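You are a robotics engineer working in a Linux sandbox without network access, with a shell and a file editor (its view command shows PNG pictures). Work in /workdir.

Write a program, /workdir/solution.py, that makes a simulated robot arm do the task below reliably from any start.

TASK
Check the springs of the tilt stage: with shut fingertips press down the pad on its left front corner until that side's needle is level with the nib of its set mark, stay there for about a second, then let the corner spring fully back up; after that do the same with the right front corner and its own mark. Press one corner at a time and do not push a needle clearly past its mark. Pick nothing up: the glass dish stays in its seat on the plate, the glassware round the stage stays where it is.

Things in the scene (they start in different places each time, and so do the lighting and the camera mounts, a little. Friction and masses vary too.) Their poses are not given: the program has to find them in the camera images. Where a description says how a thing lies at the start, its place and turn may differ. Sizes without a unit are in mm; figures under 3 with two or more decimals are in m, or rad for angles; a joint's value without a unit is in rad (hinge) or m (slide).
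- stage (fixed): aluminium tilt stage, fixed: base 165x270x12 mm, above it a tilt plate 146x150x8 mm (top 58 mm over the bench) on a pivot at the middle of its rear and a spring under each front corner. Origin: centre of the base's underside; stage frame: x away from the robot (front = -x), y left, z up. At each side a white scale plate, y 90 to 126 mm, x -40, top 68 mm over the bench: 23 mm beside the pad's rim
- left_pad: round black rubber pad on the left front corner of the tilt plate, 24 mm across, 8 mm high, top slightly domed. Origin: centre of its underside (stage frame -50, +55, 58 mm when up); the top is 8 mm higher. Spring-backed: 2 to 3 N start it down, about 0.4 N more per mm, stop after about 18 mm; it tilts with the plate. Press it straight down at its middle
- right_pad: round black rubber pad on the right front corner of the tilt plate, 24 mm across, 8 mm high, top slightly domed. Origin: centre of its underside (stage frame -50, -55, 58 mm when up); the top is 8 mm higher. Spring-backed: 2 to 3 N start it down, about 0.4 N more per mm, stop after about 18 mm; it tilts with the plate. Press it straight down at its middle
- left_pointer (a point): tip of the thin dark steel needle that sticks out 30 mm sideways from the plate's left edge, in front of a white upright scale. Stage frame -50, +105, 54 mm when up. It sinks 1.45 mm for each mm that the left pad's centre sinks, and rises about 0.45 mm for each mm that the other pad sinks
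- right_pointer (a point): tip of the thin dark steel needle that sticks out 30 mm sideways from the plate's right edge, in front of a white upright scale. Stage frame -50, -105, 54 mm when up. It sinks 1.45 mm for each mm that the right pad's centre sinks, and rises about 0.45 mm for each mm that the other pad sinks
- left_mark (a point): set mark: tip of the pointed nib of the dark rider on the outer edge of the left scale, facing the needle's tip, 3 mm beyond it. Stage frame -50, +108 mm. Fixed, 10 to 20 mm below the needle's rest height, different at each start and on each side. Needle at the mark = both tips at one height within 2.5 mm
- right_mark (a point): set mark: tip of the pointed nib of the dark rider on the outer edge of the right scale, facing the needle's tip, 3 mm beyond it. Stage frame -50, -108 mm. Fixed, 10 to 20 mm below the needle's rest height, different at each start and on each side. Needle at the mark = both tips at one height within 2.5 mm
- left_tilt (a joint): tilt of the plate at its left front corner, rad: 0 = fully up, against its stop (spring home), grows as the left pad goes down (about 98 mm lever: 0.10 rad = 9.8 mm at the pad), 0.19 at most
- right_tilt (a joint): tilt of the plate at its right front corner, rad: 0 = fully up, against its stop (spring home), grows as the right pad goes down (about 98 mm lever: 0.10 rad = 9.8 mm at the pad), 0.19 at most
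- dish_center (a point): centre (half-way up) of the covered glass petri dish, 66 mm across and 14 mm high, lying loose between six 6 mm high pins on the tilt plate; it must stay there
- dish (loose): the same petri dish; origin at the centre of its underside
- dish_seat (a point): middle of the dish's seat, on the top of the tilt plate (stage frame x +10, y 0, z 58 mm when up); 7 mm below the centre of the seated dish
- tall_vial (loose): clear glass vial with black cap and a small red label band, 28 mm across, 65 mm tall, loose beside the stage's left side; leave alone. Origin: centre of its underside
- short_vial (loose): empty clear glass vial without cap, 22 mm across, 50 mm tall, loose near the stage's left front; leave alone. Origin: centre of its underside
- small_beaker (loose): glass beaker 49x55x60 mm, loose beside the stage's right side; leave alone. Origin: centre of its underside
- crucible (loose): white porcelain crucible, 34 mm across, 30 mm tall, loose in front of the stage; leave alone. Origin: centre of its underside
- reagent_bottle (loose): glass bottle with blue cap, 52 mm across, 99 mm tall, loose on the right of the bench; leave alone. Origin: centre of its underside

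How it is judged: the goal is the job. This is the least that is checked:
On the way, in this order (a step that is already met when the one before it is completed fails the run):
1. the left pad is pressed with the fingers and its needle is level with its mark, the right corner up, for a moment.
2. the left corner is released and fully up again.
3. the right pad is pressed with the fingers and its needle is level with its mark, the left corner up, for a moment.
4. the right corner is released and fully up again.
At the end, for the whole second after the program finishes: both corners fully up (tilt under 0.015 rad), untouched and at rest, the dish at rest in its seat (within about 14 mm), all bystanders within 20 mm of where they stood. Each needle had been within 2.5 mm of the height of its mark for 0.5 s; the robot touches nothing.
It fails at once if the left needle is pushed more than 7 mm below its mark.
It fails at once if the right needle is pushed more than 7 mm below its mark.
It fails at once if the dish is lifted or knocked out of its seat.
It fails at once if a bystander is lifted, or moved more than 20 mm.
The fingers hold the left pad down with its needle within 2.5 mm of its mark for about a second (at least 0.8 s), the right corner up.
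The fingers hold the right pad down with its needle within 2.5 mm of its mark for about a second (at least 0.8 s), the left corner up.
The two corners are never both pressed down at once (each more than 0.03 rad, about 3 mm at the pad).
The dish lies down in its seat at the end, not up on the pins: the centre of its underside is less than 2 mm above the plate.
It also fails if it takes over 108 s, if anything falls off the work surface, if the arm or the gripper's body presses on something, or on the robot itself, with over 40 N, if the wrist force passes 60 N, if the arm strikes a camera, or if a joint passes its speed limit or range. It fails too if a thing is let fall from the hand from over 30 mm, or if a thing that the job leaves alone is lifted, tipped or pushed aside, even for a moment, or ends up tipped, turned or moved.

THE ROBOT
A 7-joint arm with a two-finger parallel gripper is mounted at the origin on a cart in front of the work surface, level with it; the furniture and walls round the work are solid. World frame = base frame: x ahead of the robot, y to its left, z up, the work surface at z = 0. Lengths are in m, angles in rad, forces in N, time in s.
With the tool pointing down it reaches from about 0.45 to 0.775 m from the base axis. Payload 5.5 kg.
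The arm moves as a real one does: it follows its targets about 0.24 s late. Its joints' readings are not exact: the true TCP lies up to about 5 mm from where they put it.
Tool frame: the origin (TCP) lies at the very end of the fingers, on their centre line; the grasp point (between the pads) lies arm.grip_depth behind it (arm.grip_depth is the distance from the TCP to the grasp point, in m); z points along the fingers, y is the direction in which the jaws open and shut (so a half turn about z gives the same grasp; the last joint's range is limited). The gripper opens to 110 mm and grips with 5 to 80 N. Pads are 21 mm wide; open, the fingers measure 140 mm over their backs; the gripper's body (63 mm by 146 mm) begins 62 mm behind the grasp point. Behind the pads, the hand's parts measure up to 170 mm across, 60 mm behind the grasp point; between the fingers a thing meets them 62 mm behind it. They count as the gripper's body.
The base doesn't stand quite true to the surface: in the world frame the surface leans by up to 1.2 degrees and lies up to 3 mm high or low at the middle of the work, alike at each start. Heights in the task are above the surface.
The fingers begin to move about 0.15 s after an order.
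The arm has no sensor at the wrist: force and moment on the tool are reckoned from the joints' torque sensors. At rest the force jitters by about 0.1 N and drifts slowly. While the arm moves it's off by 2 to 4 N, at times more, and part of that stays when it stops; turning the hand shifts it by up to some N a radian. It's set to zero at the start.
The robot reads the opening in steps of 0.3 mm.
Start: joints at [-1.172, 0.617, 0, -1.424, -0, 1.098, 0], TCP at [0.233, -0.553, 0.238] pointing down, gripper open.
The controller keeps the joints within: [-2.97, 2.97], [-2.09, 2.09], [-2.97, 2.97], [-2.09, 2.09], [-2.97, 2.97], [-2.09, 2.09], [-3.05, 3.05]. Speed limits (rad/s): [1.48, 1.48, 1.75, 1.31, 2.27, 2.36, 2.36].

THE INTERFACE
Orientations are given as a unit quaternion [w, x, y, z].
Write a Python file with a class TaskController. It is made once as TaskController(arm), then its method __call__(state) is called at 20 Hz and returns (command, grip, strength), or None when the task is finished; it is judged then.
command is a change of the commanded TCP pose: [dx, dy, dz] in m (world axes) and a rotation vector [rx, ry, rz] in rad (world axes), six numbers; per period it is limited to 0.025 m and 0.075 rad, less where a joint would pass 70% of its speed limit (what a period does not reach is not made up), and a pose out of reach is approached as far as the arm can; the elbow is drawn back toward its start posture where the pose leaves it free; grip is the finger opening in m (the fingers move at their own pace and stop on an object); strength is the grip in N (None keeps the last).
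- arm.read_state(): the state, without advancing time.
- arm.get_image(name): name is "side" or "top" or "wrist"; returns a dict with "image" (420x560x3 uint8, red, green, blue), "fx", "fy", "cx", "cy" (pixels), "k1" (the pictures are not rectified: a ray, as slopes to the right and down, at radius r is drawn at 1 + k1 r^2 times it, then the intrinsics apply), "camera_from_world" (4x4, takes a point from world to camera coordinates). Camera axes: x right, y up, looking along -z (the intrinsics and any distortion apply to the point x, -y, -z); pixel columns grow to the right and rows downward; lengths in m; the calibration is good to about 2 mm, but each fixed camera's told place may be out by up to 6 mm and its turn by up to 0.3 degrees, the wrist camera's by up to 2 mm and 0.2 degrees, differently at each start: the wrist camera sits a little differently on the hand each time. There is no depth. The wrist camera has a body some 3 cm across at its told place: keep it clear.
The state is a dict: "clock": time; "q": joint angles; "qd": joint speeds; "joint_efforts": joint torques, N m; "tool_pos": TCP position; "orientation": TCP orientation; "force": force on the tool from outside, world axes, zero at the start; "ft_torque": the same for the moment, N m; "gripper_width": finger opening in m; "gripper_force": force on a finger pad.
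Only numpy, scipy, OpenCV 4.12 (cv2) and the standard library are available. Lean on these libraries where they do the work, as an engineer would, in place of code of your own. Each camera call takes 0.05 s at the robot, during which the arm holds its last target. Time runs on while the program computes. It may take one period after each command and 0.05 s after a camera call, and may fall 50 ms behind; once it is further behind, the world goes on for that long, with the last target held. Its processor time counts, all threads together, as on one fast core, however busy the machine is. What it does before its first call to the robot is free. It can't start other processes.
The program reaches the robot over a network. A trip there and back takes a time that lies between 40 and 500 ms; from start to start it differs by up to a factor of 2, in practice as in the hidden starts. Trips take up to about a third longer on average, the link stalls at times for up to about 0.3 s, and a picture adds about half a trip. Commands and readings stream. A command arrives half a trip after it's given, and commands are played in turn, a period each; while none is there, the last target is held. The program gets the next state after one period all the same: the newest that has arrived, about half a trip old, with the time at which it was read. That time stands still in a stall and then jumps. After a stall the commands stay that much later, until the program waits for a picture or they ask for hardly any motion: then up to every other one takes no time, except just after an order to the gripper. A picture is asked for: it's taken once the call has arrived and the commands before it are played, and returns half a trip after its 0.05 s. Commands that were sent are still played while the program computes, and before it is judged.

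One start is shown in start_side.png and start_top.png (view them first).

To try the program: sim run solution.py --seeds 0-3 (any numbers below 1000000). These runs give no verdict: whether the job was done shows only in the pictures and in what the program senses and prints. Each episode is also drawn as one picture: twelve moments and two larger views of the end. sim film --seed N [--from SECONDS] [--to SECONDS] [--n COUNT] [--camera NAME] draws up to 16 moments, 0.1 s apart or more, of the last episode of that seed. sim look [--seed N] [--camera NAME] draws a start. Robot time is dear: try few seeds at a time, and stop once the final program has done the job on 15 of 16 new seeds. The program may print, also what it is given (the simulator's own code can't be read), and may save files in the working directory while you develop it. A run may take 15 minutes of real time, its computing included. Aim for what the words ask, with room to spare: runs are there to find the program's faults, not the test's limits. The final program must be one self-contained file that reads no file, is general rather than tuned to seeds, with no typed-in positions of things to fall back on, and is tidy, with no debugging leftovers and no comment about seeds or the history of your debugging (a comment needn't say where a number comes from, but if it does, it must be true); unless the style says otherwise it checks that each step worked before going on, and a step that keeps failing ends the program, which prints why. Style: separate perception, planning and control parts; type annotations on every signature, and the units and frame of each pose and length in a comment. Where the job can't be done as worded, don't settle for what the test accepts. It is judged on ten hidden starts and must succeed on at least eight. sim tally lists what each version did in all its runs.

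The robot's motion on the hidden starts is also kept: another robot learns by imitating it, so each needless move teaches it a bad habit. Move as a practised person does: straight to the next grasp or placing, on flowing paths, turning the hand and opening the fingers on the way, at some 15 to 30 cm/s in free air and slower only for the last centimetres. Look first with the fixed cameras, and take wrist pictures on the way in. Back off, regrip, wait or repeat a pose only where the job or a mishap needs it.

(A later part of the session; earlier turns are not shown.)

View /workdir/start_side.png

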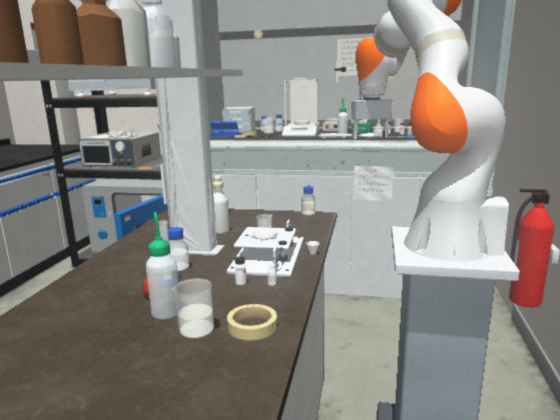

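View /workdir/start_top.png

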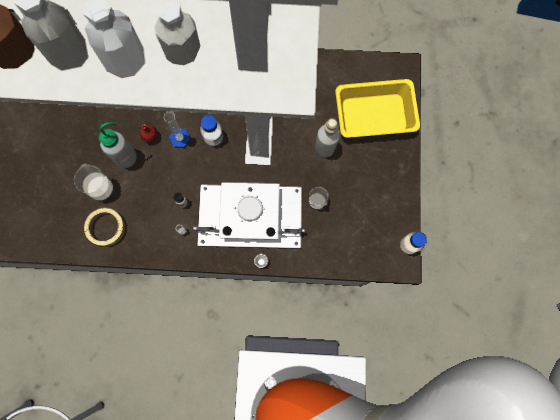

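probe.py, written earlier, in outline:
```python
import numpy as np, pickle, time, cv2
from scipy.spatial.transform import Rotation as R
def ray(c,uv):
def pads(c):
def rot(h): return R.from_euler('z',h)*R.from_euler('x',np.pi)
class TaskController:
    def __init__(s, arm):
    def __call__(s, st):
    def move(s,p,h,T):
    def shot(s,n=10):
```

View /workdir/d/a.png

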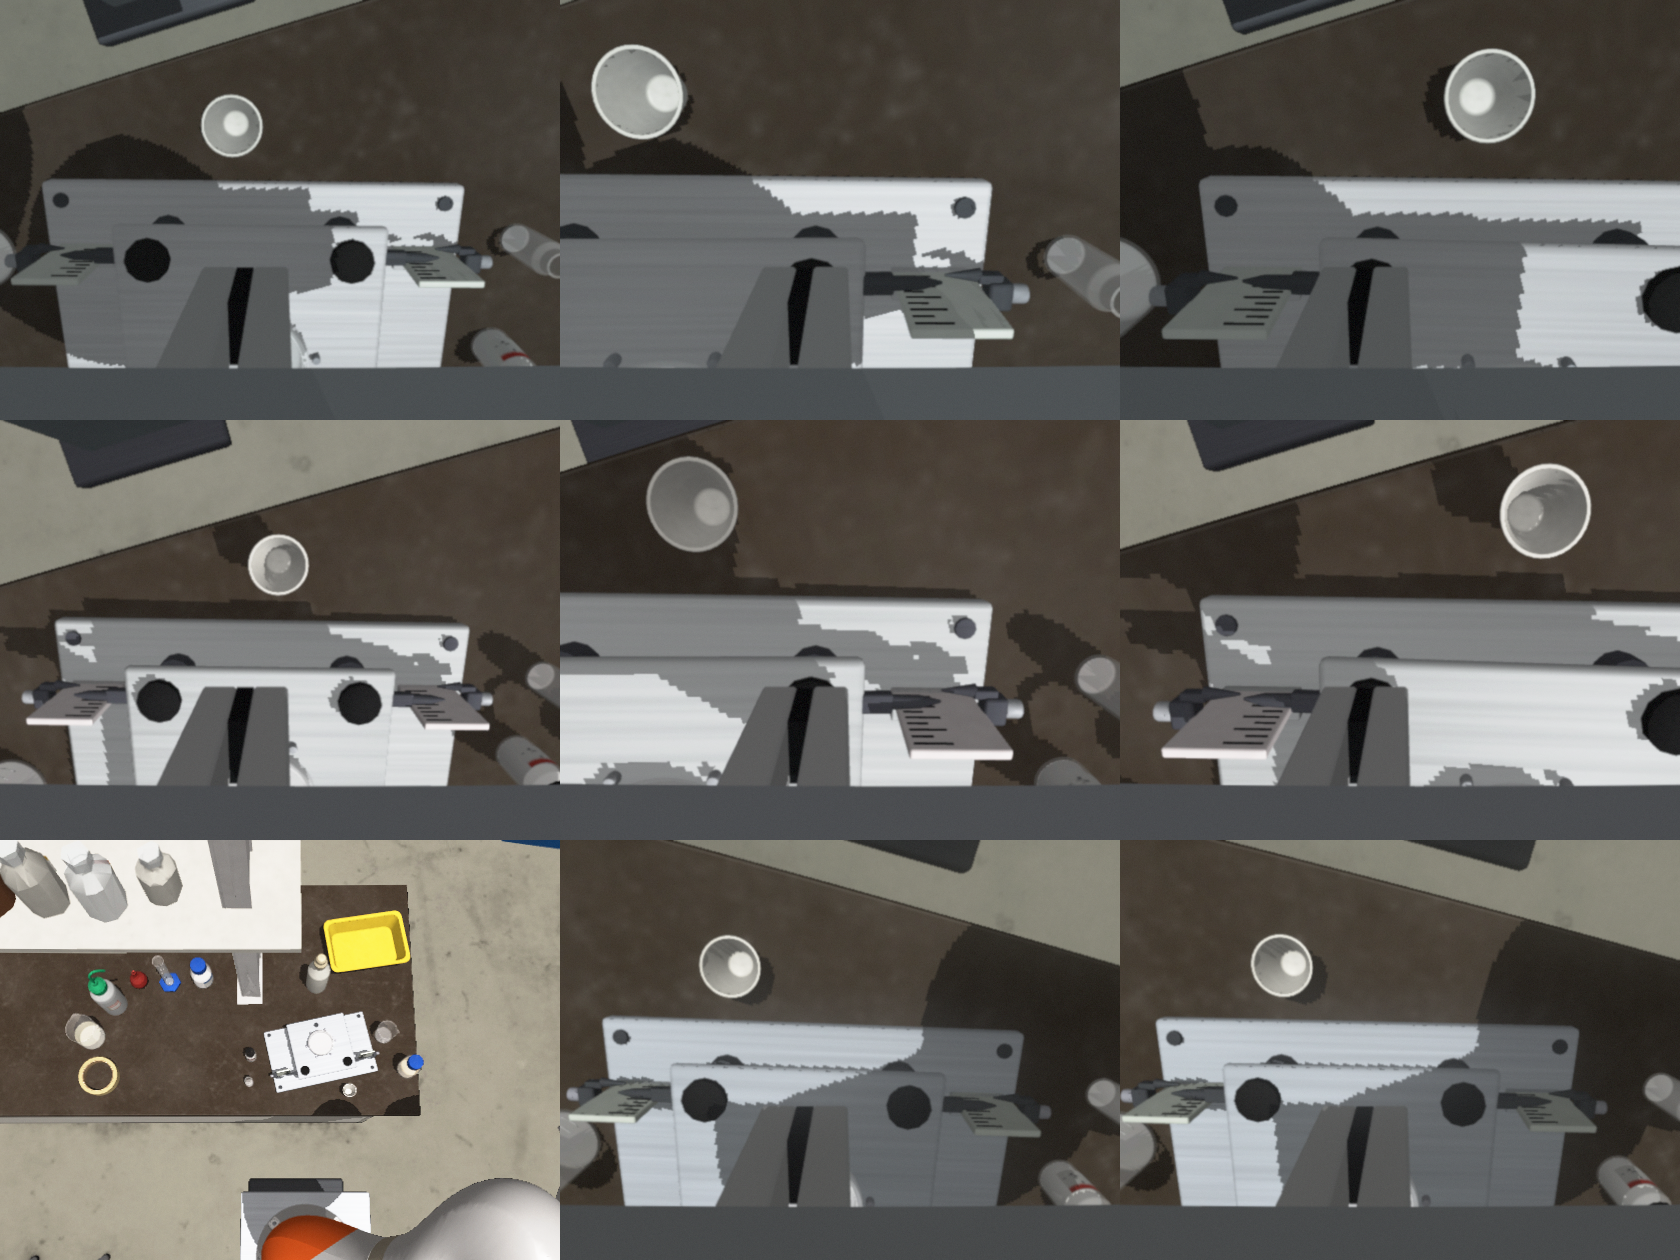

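```bash
cd /workdir; python3 -c "
import pickle,glob,cv2,numpy as np
S={i:pickle.load(open('d/s%d.pkl'%i,'rb'))[1] for i in (0,11,14)}
def z(i,k,x,y,w=130,h=65):
  a=S[i][k][0]['image'][y:y+h,x:x+w].astype(float);a=(a-a.min())/(a.max()-a.min())
  return cv2.resize((a**.6*255).astype(np.uint8),(780,390),interpolation=cv2.INTER_CUBIC)
R=[[z(0,2,0,235,120,60),z(0,2,375,235,120,60)],[z(0,6,35,255,160,80),z(0,4,300,255,160,80)],[z(11,6,35,250,160,80),z(11,4,300,250,160,80)],[z(11,2,20,250,120,60),z(11,2,375,250,120,60)],[z(14,2,0,230,120,60),z(14,2,375,235,120,60)]]
cv2.imwrite('d/a.png',np.vstack([np.hstack(r) for r in R])[:,:,::-1])
"
```

View /workdir/d/a.png

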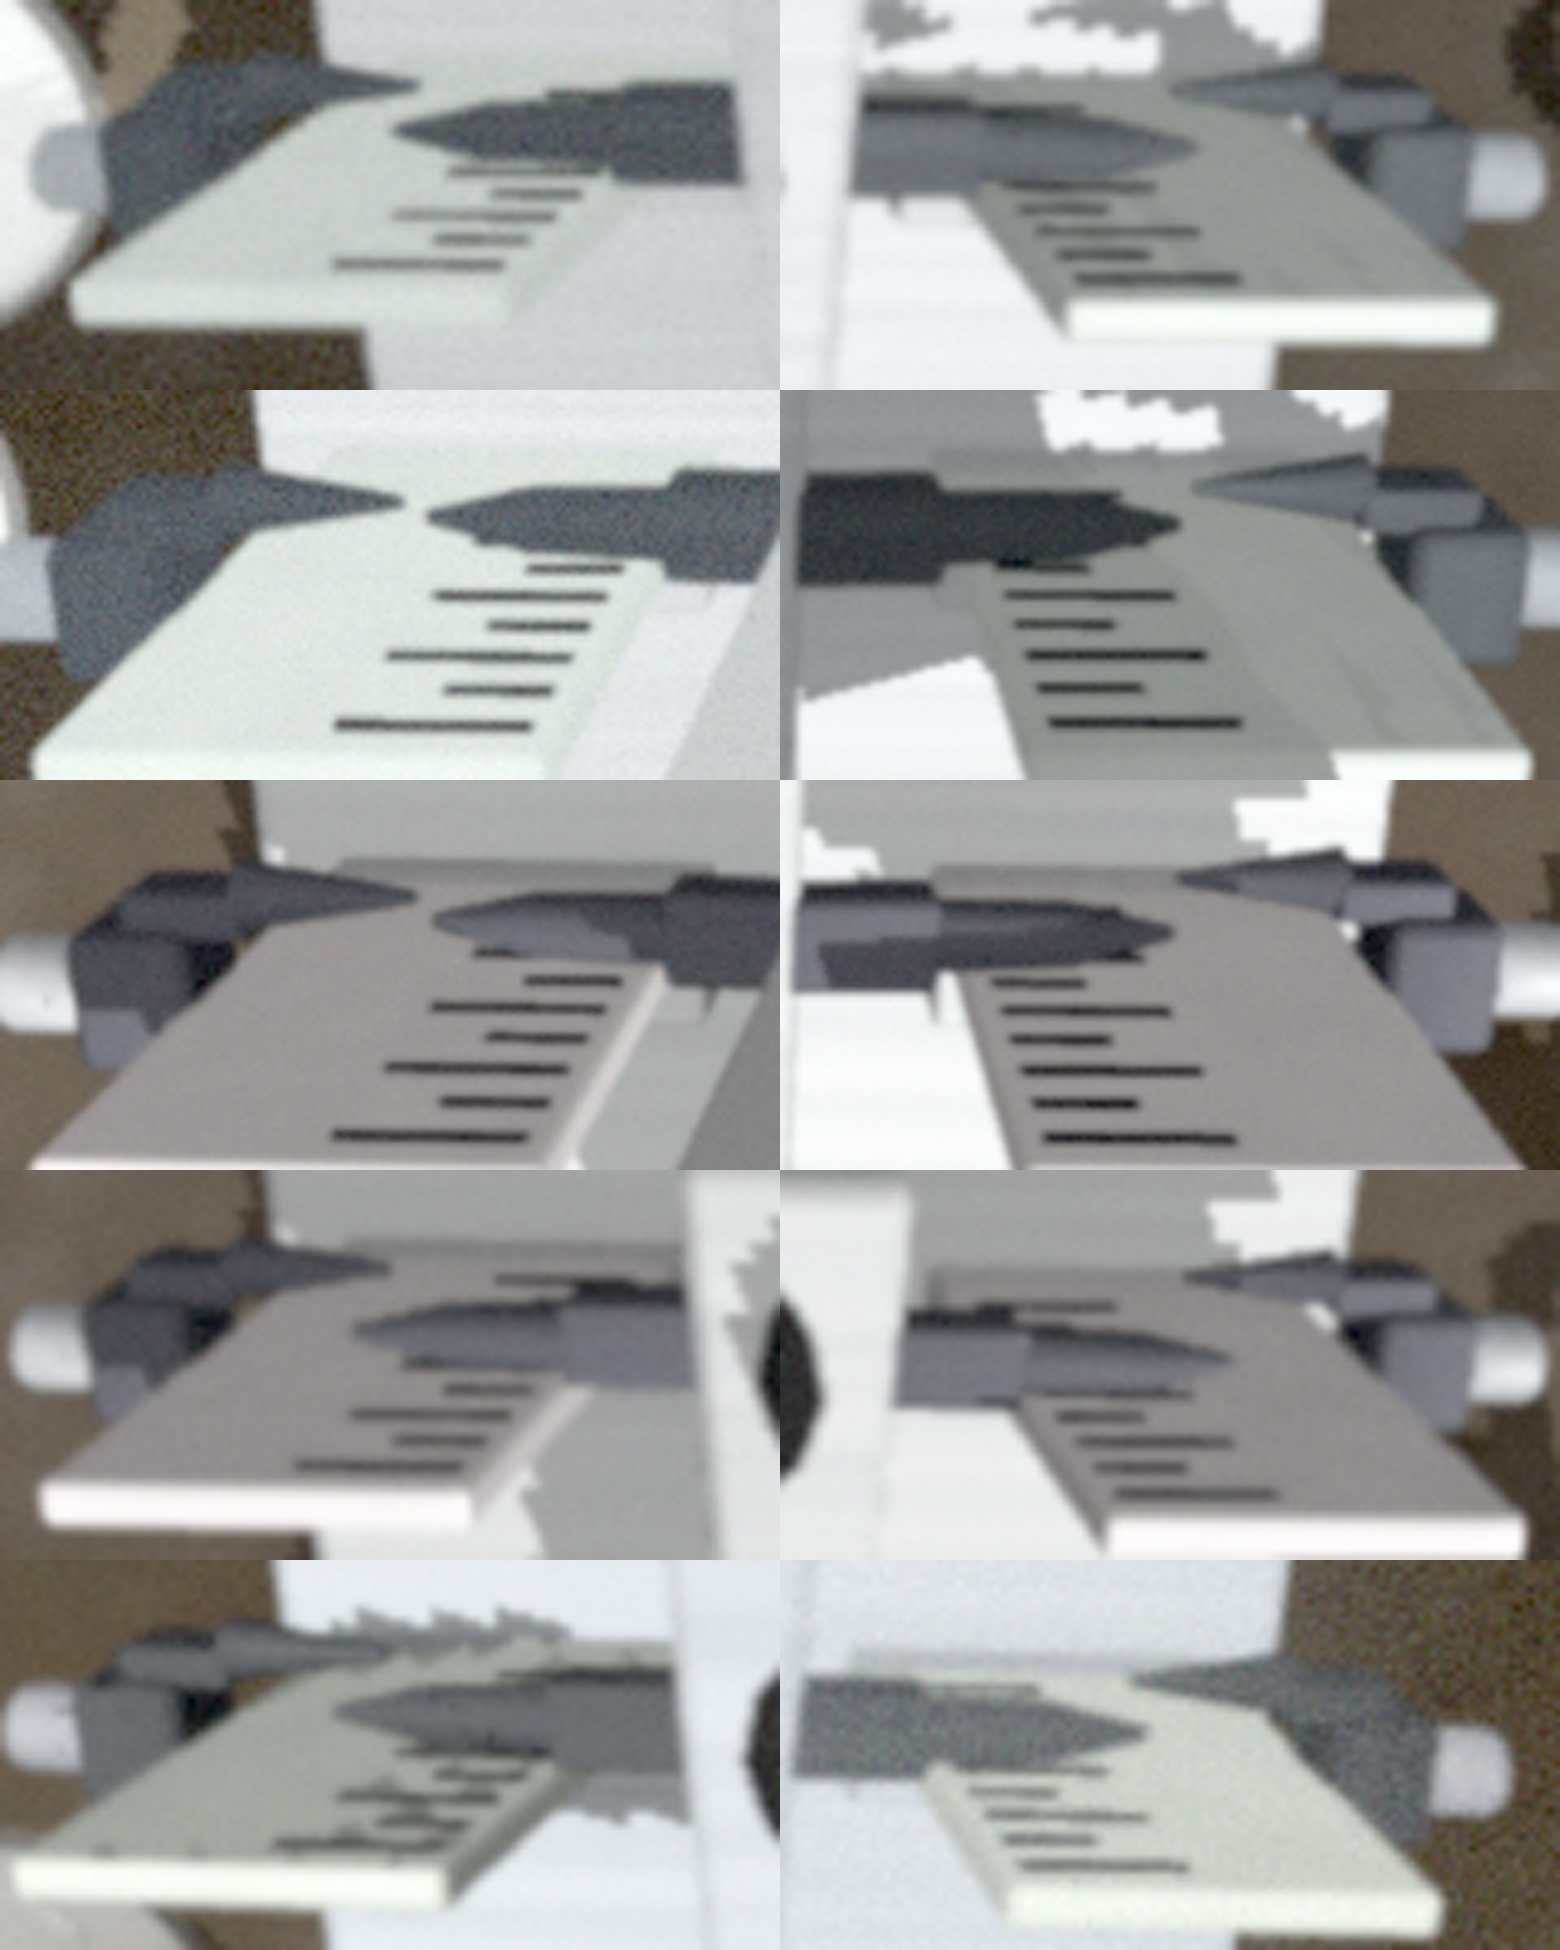

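```bash
cd /workdir; cat > cal.py <<'E'
import pickle,cv2,numpy as np
from scipy.spatial.transform import Rotation as R
from scipy.ndimage import map_coordinates
from scipy.optimize import minimize
from probe import ray,pads
np.set_printoptions(precision=2,suppress=True,linewidth=200)
S={i:pickle.load(open('d/s%d.pkl'%i,'rb'))[1] for i in (0,11,14)}
def proj(c,P):
    T=c['camera_from_world'];q=P@T[:3,:3].T+T[:3,3];x=-q[...,0]/q[...,2];y=q[...,1]/q[...,2];k=1+c['k1']*(x*x+y*y)
    return np.stack([c['fx']*x*k+c['cx'],c['fy']*y*k+c['cy']],-1)
def samp(c,P):
    if 'g' not in c: c['g']=cv2.GaussianBlur(c['image'].astype(np.float32).mean(2),(0,0),.5)
    u=proj(c,P);return map_coordinates(c['g'],[u[...,1],u[...,0]],order=1,mode='nearest')
a=np.linspace(0,2*np.pi,60,endpoint=False);N=np.c_[np.cos(a),np.sin(a),0*a]
def disc(c,p,r,h,rng):
    o=np.linalg.inv(c['camera_from_world'])[:3,3]
    E=N*r+np.outer(np.where(N@(o-p)>0,-h/2,h/2),[0,0,1])
    for rg,n in ((rng,31),(rng/10,21)):
        g=np.linspace(-rg,rg,n);C=p+np.stack(np.meshgrid(g,g,[0]),-1).reshape(-1,3)
        d=samp(c,C[:,None]+E+N*.0005)-samp(c,C[:,None]+E-N*.0005)
        s=(np.sign(d)*np.sqrt(abs(d))).mean(1);p=C[s.argmax()]
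    return p,s.max()
if __name__=='__main__':
  out=[]
  for i in S:
    L,Rr=pads(S[i][0][0]);L[2]=Rr[2]=.061
    for k in (1,2):
        c=S[i][k][0];o=np.linalg.inv(c['camera_from_world'])[:3,3]
        P=[disc(c,p,.012,.006,.015)[0] for p in (L,Rr)];f=.11/np.linalg.norm(P[0]-P[1]);P=[o+f*(p-o) for p in P]
        print(i,k,P[0]*1e3,P[1]*1e3)
    for h in (.003,.004,.005,.006,.007,.008): print(h,np.array([sum(disc(c,p,r,h,.004)[1] for p in P) for r in (.0114,.0117,.012,.0123)]))
    ey=(P[0]-P[1])/.11;ex=np.cross(ey,[0,0,1]);M=np.c_[ex,ey,[0,0,1]];O=(P[0]+P[1])/2-M@[-.05,0,.061]
    for k in range(2,len(S[i])):
      for sg in (1,-1):
        if k>2 and sg!=(1 if k<5 else -1): continue
        c=S[i][k][0]
        p,s=disc(c,O+M@[-.07,sg*.122,.013],.005,.002,.008);print('screw',k,(p-O)@M*1e3,s,np.array([disc(c,p,r,.002,.002)[1] for r in (.004,.0045,.005,.0055)]))
        if k in(4,6) :
            yy,zz=np.meshgrid(np.arange(70,150,.1),np.arange(70,10,-.1))
            im=samp(c,O+np.stack([yy*0-50,sg*yy,zz],-1)@M.T*1e-3);im=cv2.cvtColor(np.clip(im*2,0,255).astype(np.uint8),cv2.COLOR_GRAY2BGR)
            im[::100,::3]=(0,0,255);im[::3,::100]=(0,0,255);out.append(im)
  cv2.imwrite('d/a.png',np.vstack([np.hstack(out[:2]),np.hstack(out[2:])]))
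E
python3 cal.py
```

View /workdir/d/a.png

```text
0 1 [473.85 172.7   60.62] [441.67  67.52  60.62]
0 2 [473.85 172.83  60.98] [441.57  67.67  60.98]
0.003 [14.85 16.18 16.11 14.72]
0.004 [15.8  16.47 15.72 13.77]
0.005 [16.37 16.34 14.93 12.5 ]
0.006 [16.52 15.77 13.8  11.01]
0.007 [16.22 14.82 12.41  9.48]
0.008 [15.49 13.57 10.88  8.36]
screw 2 [-70.75 120.82  13.  ] 8.383519 [6.15 8.01 8.38 7.42]
screw 2 [ -71.59 -124.08   13.  ] 5.64672 [4.84 5.84 5.65 4.49]
screw 3 [-70.99 121.86  13.  ] 9.363915 [5.65 8.73 9.36 7.93]
screw 4 [-71.01 121.94  13.  ] 9.397297 [5.62 8.78 9.4  8.04]
screw 5 [ -71.32 -122.32   13.  ] 6.316759 [4.48 6.37 6.32 4.45]
screw 6 [ -71.27 -122.31   13.  ] 6.391123 [4.45 6.4  6.39 4.49]
11 1 [455.99 249.78  59.07] [424.56 144.36  59.07]
11 2 [456.17 249.44  59.08] [424.74 144.03  59.08]
0.003 [16.68 18.32 18.48 17.25]
0.004 [17.87 18.75 18.11 16.27]
0.005 [18.6  18.63 17.27 14.98]
0.006 [18.77 18.01 16.08 13.67]
0.007 [18.37 16.95 14.69 12.51]
0.008 [17.52 15.66 13.37 11.69]
screw 2 [-70.39 121.72  13.  ] 7.9428325 [5.92 7.75 7.95 6.99]
screw 2 [ -71.96 -123.45   13.  ] 7.2551823 [5.24 6.87 7.24 6.6 ]
screw 3 [-70.66 122.61  13.  ] 8.450731 [5.25 8.21 8.46 7.1 ]
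screw 4 [-70.75 122.64  13.  ] 8.488286 [5.35 8.35 8.49 7.14]
screw 5 [ -71.46 -122.13   13.  ] 7.5570574 [5.15 7.47 7.56 5.69]
screw 6 [ -71.37 -122.16   13.  ] 7.040456 [5.21 6.64 7.04 5.53]
14 1 [445.32  -3.46  61.81] [ 467.3  -111.24   61.81]
14 2 [445.42  -3.52  61.53] [ 467.44 -111.3    61.53]
0.003 [13.31 14.98 15.28 14.22]
0.004 [14.44 15.43 15.   13.27]
0.005 [15.15 15.4  14.24 12.01]
0.006 [15.37 14.86 13.11 10.54]
0.007 [15.08 13.9  11.7   9.32]
0.008 [14.36 12.62 10.33  8.63]
screw 2 [-71.33 122.27  13.  ] 5.2449636 [4.43 5.44 5.25 4.01]
screw 2 [ -71.54 -123.02   13.  ] 7.9889774 [6.41 7.98 7.99 6.64]
```

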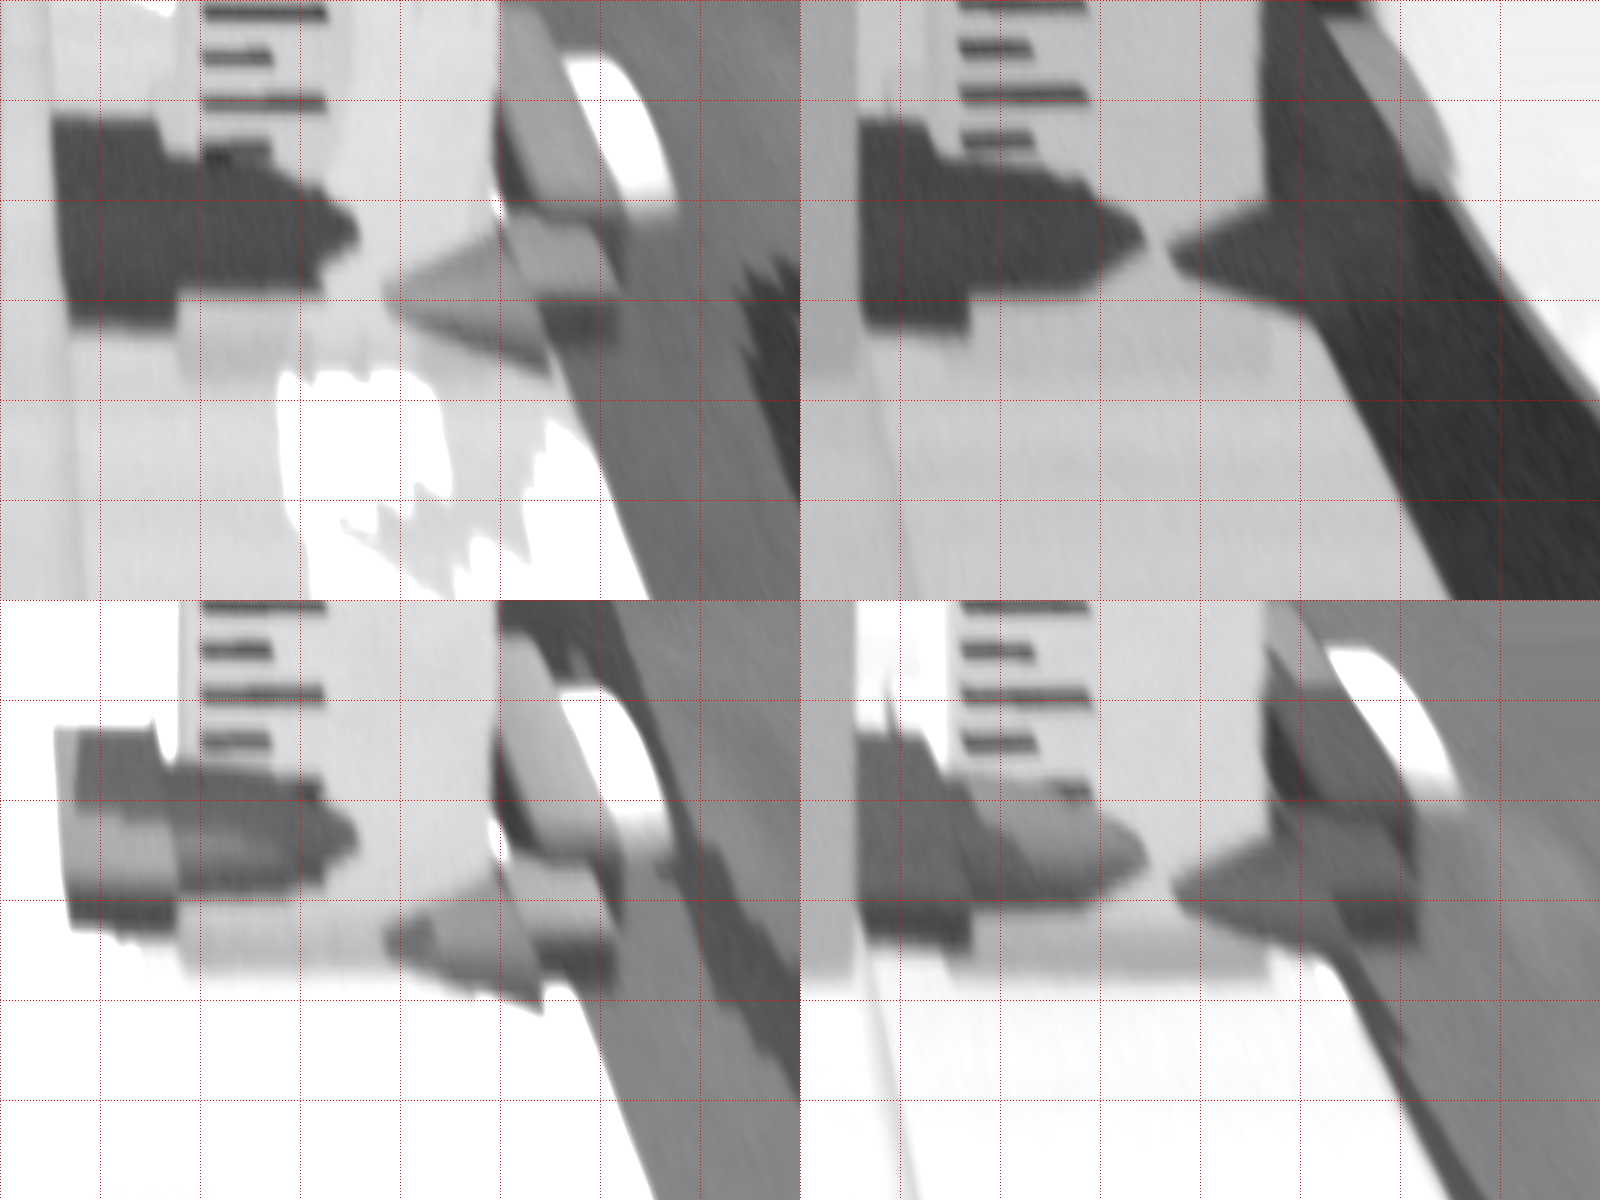

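```bash
cd /workdir; cat > solution.py <<'E'
"""Check the springs of a tilt stage by pressing each front corner down to its set mark.

The top camera finds the stage. On the way in, the wrist camera refines its pose and reads how
far each needle stands above its mark. Each pad is then pressed in one stroke, the needle is read
again, the depth is trimmed if need be, and after the hold the corner is seen to come back up.

Lengths are in m, angles in rad, times in s and forces in N. The world frame is the robot's base
frame. The stage frame has its origin under the middle of the stage's base, x away from the robot,
y left and z up. The hand always points down; its heading is the world azimuth of the tool x axis.
"""
from __future__ import annotations

from dataclasses import dataclass
from itertools import combinations
from typing import Any, Generator, Optional

import cv2
import numpy as np
from scipy.interpolate import BPoly
from scipy.ndimage import map_coordinates, maximum_filter
from scipy.optimize import least_squares
from scipy.spatial.transform import Rotation

Array = np.ndarray
UP = np.array([0.0, 0.0, 1.0])
LEFT, RIGHT = 1, -1  # sign of a side's y in the stage frame
SIDE_NAME = {LEFT: "left", RIGHT: "right"}


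class StepFailed(Exception):
    """A step did not work; the message says why."""


# ======================================================================================
# Shape of the stage: m, stage frame, left side (the right side is its mirror image)
# ======================================================================================

@dataclass(frozen=True)
class Disc:
    """A dark upright cylinder on a pale ground."""
    centre: tuple[float, float, float]  # m, stage frame, half-way up
    radius: float                       # m
    height: float                       # m


PAD = Disc((-0.050, 0.055, 0.061), 0.0116, 0.0056)     # the pad below its dome
SCREW = Disc((-0.0705, 0.123, 0.0125), 0.0048, 0.001)  # screw head in a front corner of the base
PAD_TOP = (-0.050, 0.055, 0.066)
NEEDLE_TIP = (-0.050, 0.105, 0.054)  # at rest
NIB_Y = 0.108
PIVOT = (0.058, 0.0, 0.054)          # a pressed corner hinges on the line from here to the other
SPRING = (-0.050, 0.055, 0.054)      # corner's spring
PAD_LEVER = 0.098                    # m from the hinge line to the pad
NEEDLE_GAIN = 1.45                   # needle travel per pad travel
MARK_DEPTHS = (0.010, 0.020)         # m, range of a mark below the needle's rest height
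# Outlines of the two pointed parts: distances from the tip, and the radii there, in m.
NEEDLE_PROFILE = ((0.0, 0.008, 0.017), (0.0004, 0.0025, 0.0025))
NIB_PROFILE = ((0.0, 0.012), (0.0004, 0.0026))


def on_side(point: tuple[float, float, float], side: int) -> Array:
    """A left-side point (m, stage frame) mirrored to the given side."""
    return np.array(point) * (1, side, 1)


@dataclass(frozen=True)
class Stage:
    """Pose of the stage frame in the world frame."""
    rotation: Array  # 3x3, stage axes to world axes
    origin: Array    # m, world

    def to_world(self, points: Array) -> Array:
        """Points in m, from the stage frame to the world frame."""
        return points @ self.rotation.T + self.origin

    def from_world(self, points: Array) -> Array:
        """Points in m, from the world frame to the stage frame."""
        return (points - self.origin) @ self.rotation

    def pad_top(self, side: int) -> Array:
        """Top of a pad at rest (m, world)."""
        return self.to_world(on_side(PAD_TOP, side))

    @property
    def yaw(self) -> float:
        """World azimuth of the stage's x axis (rad)."""
        return float(np.arctan2(self.rotation[1, 0], self.rotation[0, 0]))


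# ======================================================================================
# Perception
# ======================================================================================

MIN_PAD_MATCH = 0.6     # normalised correlation with a dark spot, top camera
MIN_DISC_SCORE = 3.0    # outline scores, see Picture.outline_score
MIN_POINT_SCORE = 1.5


class Picture:
    """A grey camera image with its calibration."""

    def __init__(self, shot: dict[str, Any]) -> None:
        grey = cv2.cvtColor(shot["image"].astype(np.float32), cv2.COLOR_RGB2GRAY)
        self.grey = cv2.GaussianBlur(grey, (0, 0), 0.5)
        self.focal = np.array([shot["fx"], shot["fy"]])   # px
        self.centre = np.array([shot["cx"], shot["cy"]])  # px
        self.k1 = float(shot["k1"])
        pose = np.linalg.inv(shot["camera_from_world"])
        self.position = pose[:3, 3]                       # m, world
        self.axes = pose[:3, :3] * (1, -1, -1)            # columns right, down, ahead; world

    def project(self, points: Array) -> Array:
        """Pixels (column, row) of points (m, world)."""
        local = (points - self.position) @ self.axes
        slopes = local[..., :2] / local[..., 2:]
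        stretch = 1 + self.k1 * (slopes[..., :1] ** 2 + slopes[..., 1:] ** 2)
        return slopes * stretch * self.focal + self.centre

    def back_project(self, pixels: Array, height: float) -> Array:
        """Points (m, world) where the rays of pixels (column, row) meet world z = height (m)."""
        drawn = ((pixels - self.centre) / self.focal).reshape(-1, 1, 2)
        slopes = cv2.undistortPoints(drawn, np.eye(3), np.array([self.k1, 0, 0, 0]))[:, 0]
        rays = np.column_stack([slopes, np.ones(len(slopes))]) @ self.axes.T
        return self.position + rays * (height - self.position[2]) / rays[:, 2:]

    def brightness(self, points: Array) -> Array:
        """Grey levels seen at points (m, world)."""
        pixels = self.project(points)
        return map_coordinates(self.grey, [pixels[..., 1], pixels[..., 0]], order=1, mode="nearest")

    def outline_score(self, rim: Array, outward: Array) -> Array:
        """How well outlines, with points rim[..., i, :], fit a dark thing on a paler ground.

        Brightness is compared at rim + outward and rim - outward (m, world). The root of the
        step is averaged, so that a few strong shadow edges cannot outvote a faint whole outline.
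        """
        step = self.brightness(rim + outward) - self.brightness(rim - outward)
        return (np.sign(step) * np.sqrt(np.abs(step))).mean(axis=-1)


def locate_stage(top: Picture) -> Stage:
    """Rough pose of the stage from its two black pads in the top camera's picture."""
    pad_z, spacing = PAD.centre[2], 2 * PAD.centre[1]  # m
    radius = top.focal[0] * PAD.radius / (top.position[2] - pad_z)  # px
    half = int(round(1.5 * radius))
    distance = np.hypot(*np.mgrid[-half:half + 1, -half:half + 1])
    spot = np.clip(distance - radius + 0.5, 0, 1).astype(np.float32)
    match = np.pad(cv2.matchTemplate(top.grey, spot, cv2.TM_CCOEFF_NORMED), half)
    rows, columns = np.nonzero((match == maximum_filter(match, half)) & (match > MIN_PAD_MATCH))
    if len(rows) < 2:
        raise StepFailed("the top camera does not show two black pads")
    spots = top.back_project(np.column_stack([columns, rows]).astype(float), pad_z)
    # A pad is much darker than the plate round it.
    ground = cv2.blur(top.grey, (4 * half + 1, 4 * half + 1))
    merit = match[rows, columns] * (ground - top.grey)[rows, columns]
    pairs = [[i, j] for i, j in combinations(range(len(spots)), 2)
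             if abs(np.linalg.norm(spots[i] - spots[j]) - spacing) < 0.006]
    if not pairs:
        raise StepFailed("the top camera shows no two black pads at the right spacing")
    right, left = sorted(spots[max(pairs, key=lambda pair: merit[pair].min())], key=lambda p: p[1])
    yaw = np.arctan2(right[0] - left[0], left[1] - right[1])
    rotation = Rotation.from_rotvec(yaw * UP).as_matrix()
    return Stage(rotation, (left + right) / 2 - rotation @ (PAD.centre[0], 0.0, pad_z))


def find_disc(picture: Picture, stage: Stage, disc: Disc, side: int,
              reach: float) -> Optional[Array]:
    """Pixel of a disc's centre, sought within reach (m) of where the stage's pose puts it."""
    centre = stage.to_world(on_side(disc.centre, side))
    angles = np.linspace(0, 2 * np.pi, 36, endpoint=False)
    normals = np.column_stack([np.cos(angles), np.sin(angles), np.zeros_like(angles)])
    # The outline is the lower rim on the camera's side and the upper rim on the far side.
    far = -np.sign(normals @ (picture.position - centre))
    rim = disc.radius * normals + np.outer(far * disc.height / 2, UP)
    for step in (0.001, 0.00025, 0.00005):  # m
        ticks = np.arange(-reach, reach + step / 2, step)
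        centres = centre + np.stack(np.meshgrid(ticks, ticks, [0.0]), axis=-1).reshape(-1, 3)
        scores = picture.outline_score(centres[:, None] + rim, max(step, 0.0005) * normals)
        centre, reach = centres[scores.argmax()], step
    return picture.project(centre) if scores.max() > MIN_DISC_SCORE else None


def fit_stage(picture: Picture, guess: Stage, points: list[Array], pixels: list[Array]) -> Stage:
    """Stage pose that draws points (m, stage frame) at pixels, and is nearly level."""
    def pose(x: Array) -> Stage:
        """x: rotation vector (rad) and origin (m), world."""
        return Stage(Rotation.from_rotvec(x[:3]).as_matrix(), x[3:])

    def misfit(x: Array) -> Array:
        """Errors in px; a lean of 0.02 rad counts as 0.3 px."""
        errors = picture.project(pose(x).to_world(np.array(points))) - pixels
        return np.append(errors, x[:2] * 0.3 / 0.02)

    fit = least_squares(misfit, np.append(guess.yaw * UP, guess.origin), method="lm")
    if np.abs(fit.fun).max() > 1.5:
        raise StepFailed("the pads and screws in the wrist picture do not fit the stage's shape")
    return pose(fit.x)


def refine_stage(picture: Picture, stage: Stage) -> Stage:
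    """Exact pose of the stage from a wrist picture: first by the pads, then with the screws."""
    for searches in ([(PAD, 0.018)], [(PAD, 0.002), (SCREW, 0.005)]):
        points, pixels = [], []
        for disc, reach in searches:
            for side in (LEFT, RIGHT):
                pixel = find_disc(picture, stage, disc, side, reach)
                if pixel is not None:
                    points.append(on_side(disc.centre, side))
                    pixels.append(pixel)
                elif disc is PAD:
                    raise StepFailed(f"the wrist camera does not show the {SIDE_NAME[side]} pad")
        stage = fit_stage(picture, stage, points, pixels)
    return stage


def score_points(picture: Picture, stage: Stage, tips: Array, shafts: Array,
                 profile: tuple[tuple[float, ...], tuple[float, ...]], slides: Array) -> Array:
    """Outline scores [slide, pose] of a pointed round part in several poses.

    tips (m) and shafts (unit vectors from the tip along the part) are in the stage frame, one
    row per pose; slides are shifts of the whole stage along its y axis (m).
    """
    along = np.linspace(0.001, profile[0][-1], 14)  # m from the tip
    radii = np.interp(along, *profile)
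    across = np.cross(shafts, stage.from_world(picture.position) - tips)
    across /= np.linalg.norm(across, axis=1, keepdims=True)
    outward = np.repeat([1, -1], len(along))[:, None] * across[:, None]
    axis = tips[:, None] + np.tile(along, 2)[:, None] * shafts[:, None]
    rim = axis + np.tile(radii, 2)[:, None] * outward
    rims = rim + np.outer(slides, (0, 1, 0))[:, None, None]
    return picture.outline_score(stage.to_world(rims), 0.0004 * outward @ stage.rotation.T)


def read_gap(picture: Picture, stage: Stage, side: int, sink: float,
             mark_depths: tuple[float, float]) -> float:
    """Height (m) of a needle's tip above the nib of its mark.

    sink is how far the needle is expected below its rest height, and mark_depths is the range
    below that height in which the mark is sought (m). A small error in the stage's pose moves
    both tips alike in the picture, so it drops out of their difference.
    """
    step, slack = 0.0002, 0.004  # m
    slides = np.linspace(-0.002, 0.002, 9)
    rest_tip, pivot = on_side(NEEDLE_TIP, side), np.array(PIVOT)
    outboard = np.array([0.0, side, 0.0])

    hinge = side * (on_side(SPRING, -side) - pivot)
    sinks = np.arange(sink - 2 * slack, sink + 2 * slack, step)
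    tilts = Rotation.from_rotvec(
        np.outer(sinks / NEEDLE_GAIN / PAD_LEVER, hinge / np.linalg.norm(hinge)))
    needles = pivot + tilts.apply(rest_tip - pivot)
    needle_scores = score_points(picture, stage, needles, tilts.apply(-outboard),
                                 NEEDLE_PROFILE, slides)

    depths = np.arange(mark_depths[0] - slack, mark_depths[1] + slack, step)
    nibs = on_side((NEEDLE_TIP[0], NIB_Y, NEEDLE_TIP[2]), side) - np.outer(depths, UP)
    nib_scores = score_points(picture, stage, nibs, np.tile(outboard, (len(nibs), 1)),
                              NIB_PROFILE, slides)

    slide = np.argmax(needle_scores.max(axis=1) + nib_scores.max(axis=1))
    for part, scores in (("needle", needle_scores[slide]), ("mark", nib_scores[slide])):
        if scores.max() < MIN_POINT_SCORE or scores.argmax() in (0, len(scores) - 1):
            raise StepFailed(f"the wrist camera does not show the {SIDE_NAME[side]} {part}")
    return float(needles[needle_scores[slide].argmax(), 2] - nibs[nib_scores[slide].argmax(), 2])
E
cat > ev.py <<'E'
import pickle,sys,time,numpy as np,cv2
import solution as s
from scipy.spatial.transform import Rotation as R
np.set_printoptions(precision=2,suppress=True,linewidth=200)
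rec=[]
_sp=s.score_points
def sp(*a):
    r=_sp(*a);rec.append((a,r));return r
s.score_points=sp
def info():
    (a,n),(b,m)=rec[-2:];k=np.argmax(n.max(1)+m.max(1))
    return 'needle z %.1f sc %.1f dy %.1f| nib z %.1f sc %.1f dy %.1f'%(a[2][n[k].argmax(),2]*1e3,n[k].max(),a[5][n.max(1).argmax()]*1e3,b[2][m[k].argmax(),2]*1e3,m[k].max(),a[5][m.max(1).argmax()]*1e3)
if __name__=='__main__':
  for i in (0,11,14):
    S=pickle.load(open('d/s%d.pkl'%i,'rb'))[1];P=[s.Picture(c) for c,_ in S]
    t=time.process_time();st0=s.locate_stage(P[0]);print(i,st0.origin*1e3,np.degrees(st0.yaw),time.process_time()-t)
    for k in (1,2):
        t=time.process_time();st=s.refine_stage(P[k],st0);print(st.origin*1e3,R.from_matrix(st.rotation).as_euler('xyz',degrees=True),time.process_time()-t)
        D={}
        for side in (1,-1):
            t=time.process_time();D[side]=s.read_gap(P[k],st,side,0,s.MARK_DEPTHS);print('  ',side,'%.1f'%(D[side]*1e3),info(),time.process_time()-t)
    for k in range(3,len(P)):
        side=1 if k<5 else -1;sink=(st.pad_top(side)[2]-S[k][1]['tool_pos'][2])*1.45
        g=s.read_gap(P[k],st,side,sink,(D[side],D[side]));print('  press',side,'gap %.1f pred %.1f'%(g*1e3,(D[side]-sink)*1e3),info())
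E
python3 ev.py
```

```text
0 [510.16 111.47  -0.  ] -16.33445340261842 0.02706541600000012
[504.64 104.42  -1.63] [ -1.07   0.75 -17.52] 0.039130453000000065
   1 13.6 needle z 54.2 sc 2.9 dy 1.5| nib z 40.6 sc 4.4 dy -0.5 0.008884788999999893
   -1 10.6 needle z 54.4 sc 4.6 dy -0.5| nib z 43.8 sc 4.3 dy 1.5 0.007798658000000014
[504.63 104.42  -1.46] [ -1.07   0.72 -17.53] 0.02988046199999994
   1 10.8 needle z 51.6 sc 2.3 dy -2.0| nib z 40.8 sc 4.3 dy -0.5 0.007310242000000189
   -1 10.8 needle z 54.6 sc 4.4 dy -0.5| nib z 43.8 sc 4.3 dy 1.0 0.006484428000000042
  press 1 gap 13.8 pred 7.8 needle z 54.4 sc 5.0 dy 1.5| nib z 40.6 sc 5.2 dy 0.5
  press 1 gap 7.6 pred 0.6 needle z 48.2 sc 4.7 dy 2.0| nib z 40.6 sc 5.2 dy 0.5
  press -1 gap 9.0 pred 4.8 needle z 53.4 sc 5.3 dy 1.0| nib z 44.4 sc 6.3 dy 2.0
  press -1 gap 2.4 pred -2.5 needle z 47.0 sc 5.8 dy 1.0| nib z 44.6 sc 6.3 dy 2.0
11 [479.93 185.18  -0.  ] -16.323577154146285 0.021737256999999843
[487.59 182.2   -3.17] [ -0.71   0.79 -17.05] 0.04959717000000019
   1 21.2 needle z 56.8 sc 2.7 dy -2.0| nib z 35.6 sc 6.0 dy 1.5 0.012477740000000015
   -1 15.2 needle z 56.4 sc 2.8 dy -1.5| nib z 41.2 sc 4.9 dy 0.5 0.011979720000000027
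[487.68 181.65  -2.97] [ -0.7    0.73 -17.19] 0.0547289259999999
   1 20.6 needle z 56.0 sc 2.8 dy 2.0| nib z 35.4 sc 6.2 dy 0.5 0.017055598000000005
   -1 14.8 needle z 55.8 sc 3.4 dy -1.5| nib z 41.0 sc 5.0 dy 1.0 0.015608968
  press 1 gap 17.6 pred 17.2 needle z 52.2 sc 3.7 dy 2.0| nib z 34.6 sc 6.6 dy 1.0
  press 1 gap 10.9 pred 10.0 needle z 45.3 sc 5.7 dy 2.0| nib z 34.4 sc 6.4 dy 1.0
  press -1 gap 10.7 pred 9.3 needle z 52.5 sc 5.0 dy 0.5| nib z 41.8 sc 6.1 dy 1.5
  press -1 gap 4.4 pred 2.0 needle z 46.2 sc 4.6 dy 0.0| nib z 41.8 sc 6.2 dy 1.5
14 [505.84 -36.75  -0.  ] 12.46157740454516 0.02648219399999996
[504.55 -47.88  -0.77] [-0.23  1.06 11.43] 0.04698183399999989
   1 12.8 needle z 55.2 sc 3.5 dy 0.5| nib z 42.4 sc 4.7 dy 0.0 0.012073159999999916
   -1 15.4 needle z 55.6 sc 3.0 dy -1.0| nib z 40.2 sc 4.6 dy 1.0 0.011961000999999971
[504.49 -47.98  -0.64] [-0.25  1.02 11.43] 0.046003397
   1 13.0 needle z 55.4 sc 3.4 dy 0.5| nib z 42.4 sc 4.7 dy 0.0 0.010305801999999975
   -1 15.6 needle z 55.8 sc 2.8 dy -1.0| nib z 40.2 sc 4.7 dy 2.0 0.009808475000000039
```

```bash
cd /workdir; cat > ov.py <<'E'
from ev import *
def overlay(P,W=390,H=240,Z=5):
    (a,n),(b,m)=rec[-2:];k=np.argmax(n.max(1)+m.max(1));st=a[1];pts=[]
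    for q,sc in ((a,n),(b,m)):
        j=sc[k].argmax();tip=q[2][j]+[0,q[5][k],0];sh=q[3][j];ac=np.cross(sh,st.from_world(P.position)-tip);ac/=np.linalg.norm(ac)
        al=np.linspace(0,q[4][0][-1],12);r=np.interp(al,*q[4])
        for sg in (1,-1): pts.append(P.project(st.to_world(tip+al[:,None]*sh+sg*r[:,None]*ac)))
    pts=np.vstack(pts);c=(pts.min(0)+pts.max(0))/2
    M=np.array([[Z,0,W*.7-Z*c[0]],[0,Z,H/2-Z*c[1]]]);im=cv2.warpAffine(P.grey,M,(int(W*1.4),H),flags=cv2.INTER_CUBIC)
    lo,hi=np.percentile(im,[1,75]);im=cv2.cvtColor(np.clip((im-lo)/(hi-lo)*220,0,255).astype(np.uint8),cv2.COLOR_GRAY2BGR)
    for p in pts@M[:,:2].T+M[:,2]: cv2.circle(im,tuple(np.round(p).astype(int)),1,(0,0,255),-1)
    return im
def grid(o,n=3):
    o=o+[o[0]*0]*(-len(o)%n);cv2.imwrite('d/a.png',np.vstack([np.hstack(o[i:i+n]) for i in range(0,len(o),n)]))
if __name__=='__main__':
  s.NEEDLE_PROFILE=((0,.008,.017,.0171,.026),(.0004,.0025,.0025,.004,.004));s.MIN_POINT_SCORE=0
  o=[]
  for i in (0,11,14):
    S=pickle.load(open('d/s%d.pkl'%i,'rb'))[1];P=[s.Picture(c) for c,_ in S]
    st=s.refine_stage(P[2],s.locate_stage(P[0]));D={}
    for side in (1,-1): D[side]=s.read_gap(P[2],st,side,0,s.MARK_DEPTHS);o.append(overlay(P[2]));print(info())
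    for k in range(3,len(P)):
        side=1 if k<5 else -1;sink=(st.pad_top(side)[2]-S[k][1]['tool_pos'][2])*1.45
        s.read_gap(P[k],st,side,sink,(D[side],D[side]));o.append(overlay(P[k]));print(info())
  grid(o)
E
python3 ov.py
```

View /workdir/d/a.png

```text
needle z 54.0 sc 3.1 dy 2.0| nib z 40.6 sc 4.4 dy -0.5
needle z 54.6 sc 4.5 dy -0.5| nib z 44.0 sc 4.5 dy 1.0
needle z 54.6 sc 4.9 dy 0.5| nib z 40.6 sc 5.2 dy 0.5
needle z 48.2 sc 4.9 dy 2.0| nib z 40.8 sc 5.2 dy 0.5
needle z 53.2 sc 4.9 dy 2.0| nib z 44.4 sc 6.4 dy 2.0
needle z 47.0 sc 5.5 dy 1.0| nib z 44.6 sc 6.3 dy 2.0
needle z 55.6 sc 3.1 dy 1.5| nib z 35.6 sc 6.2 dy 0.5
needle z 55.8 sc 3.1 dy -0.5| nib z 41.2 sc 5.2 dy 1.0
needle z 52.2 sc 4.6 dy 1.5| nib z 34.6 sc 6.6 dy 1.0
needle z 45.3 sc 5.8 dy 2.0| nib z 34.4 sc 6.6 dy 1.0
needle z 52.5 sc 5.1 dy 0.5| nib z 41.8 sc 6.2 dy 1.5
needle z 46.2 sc 4.7 dy 0.5| nib z 41.8 sc 6.3 dy 1.5
needle z 55.2 sc 3.7 dy -0.5| nib z 42.4 sc 4.7 dy 0.0
needle z 55.8 sc 3.1 dy -1.5| nib z 40.2 sc 4.7 dy 2.0
```

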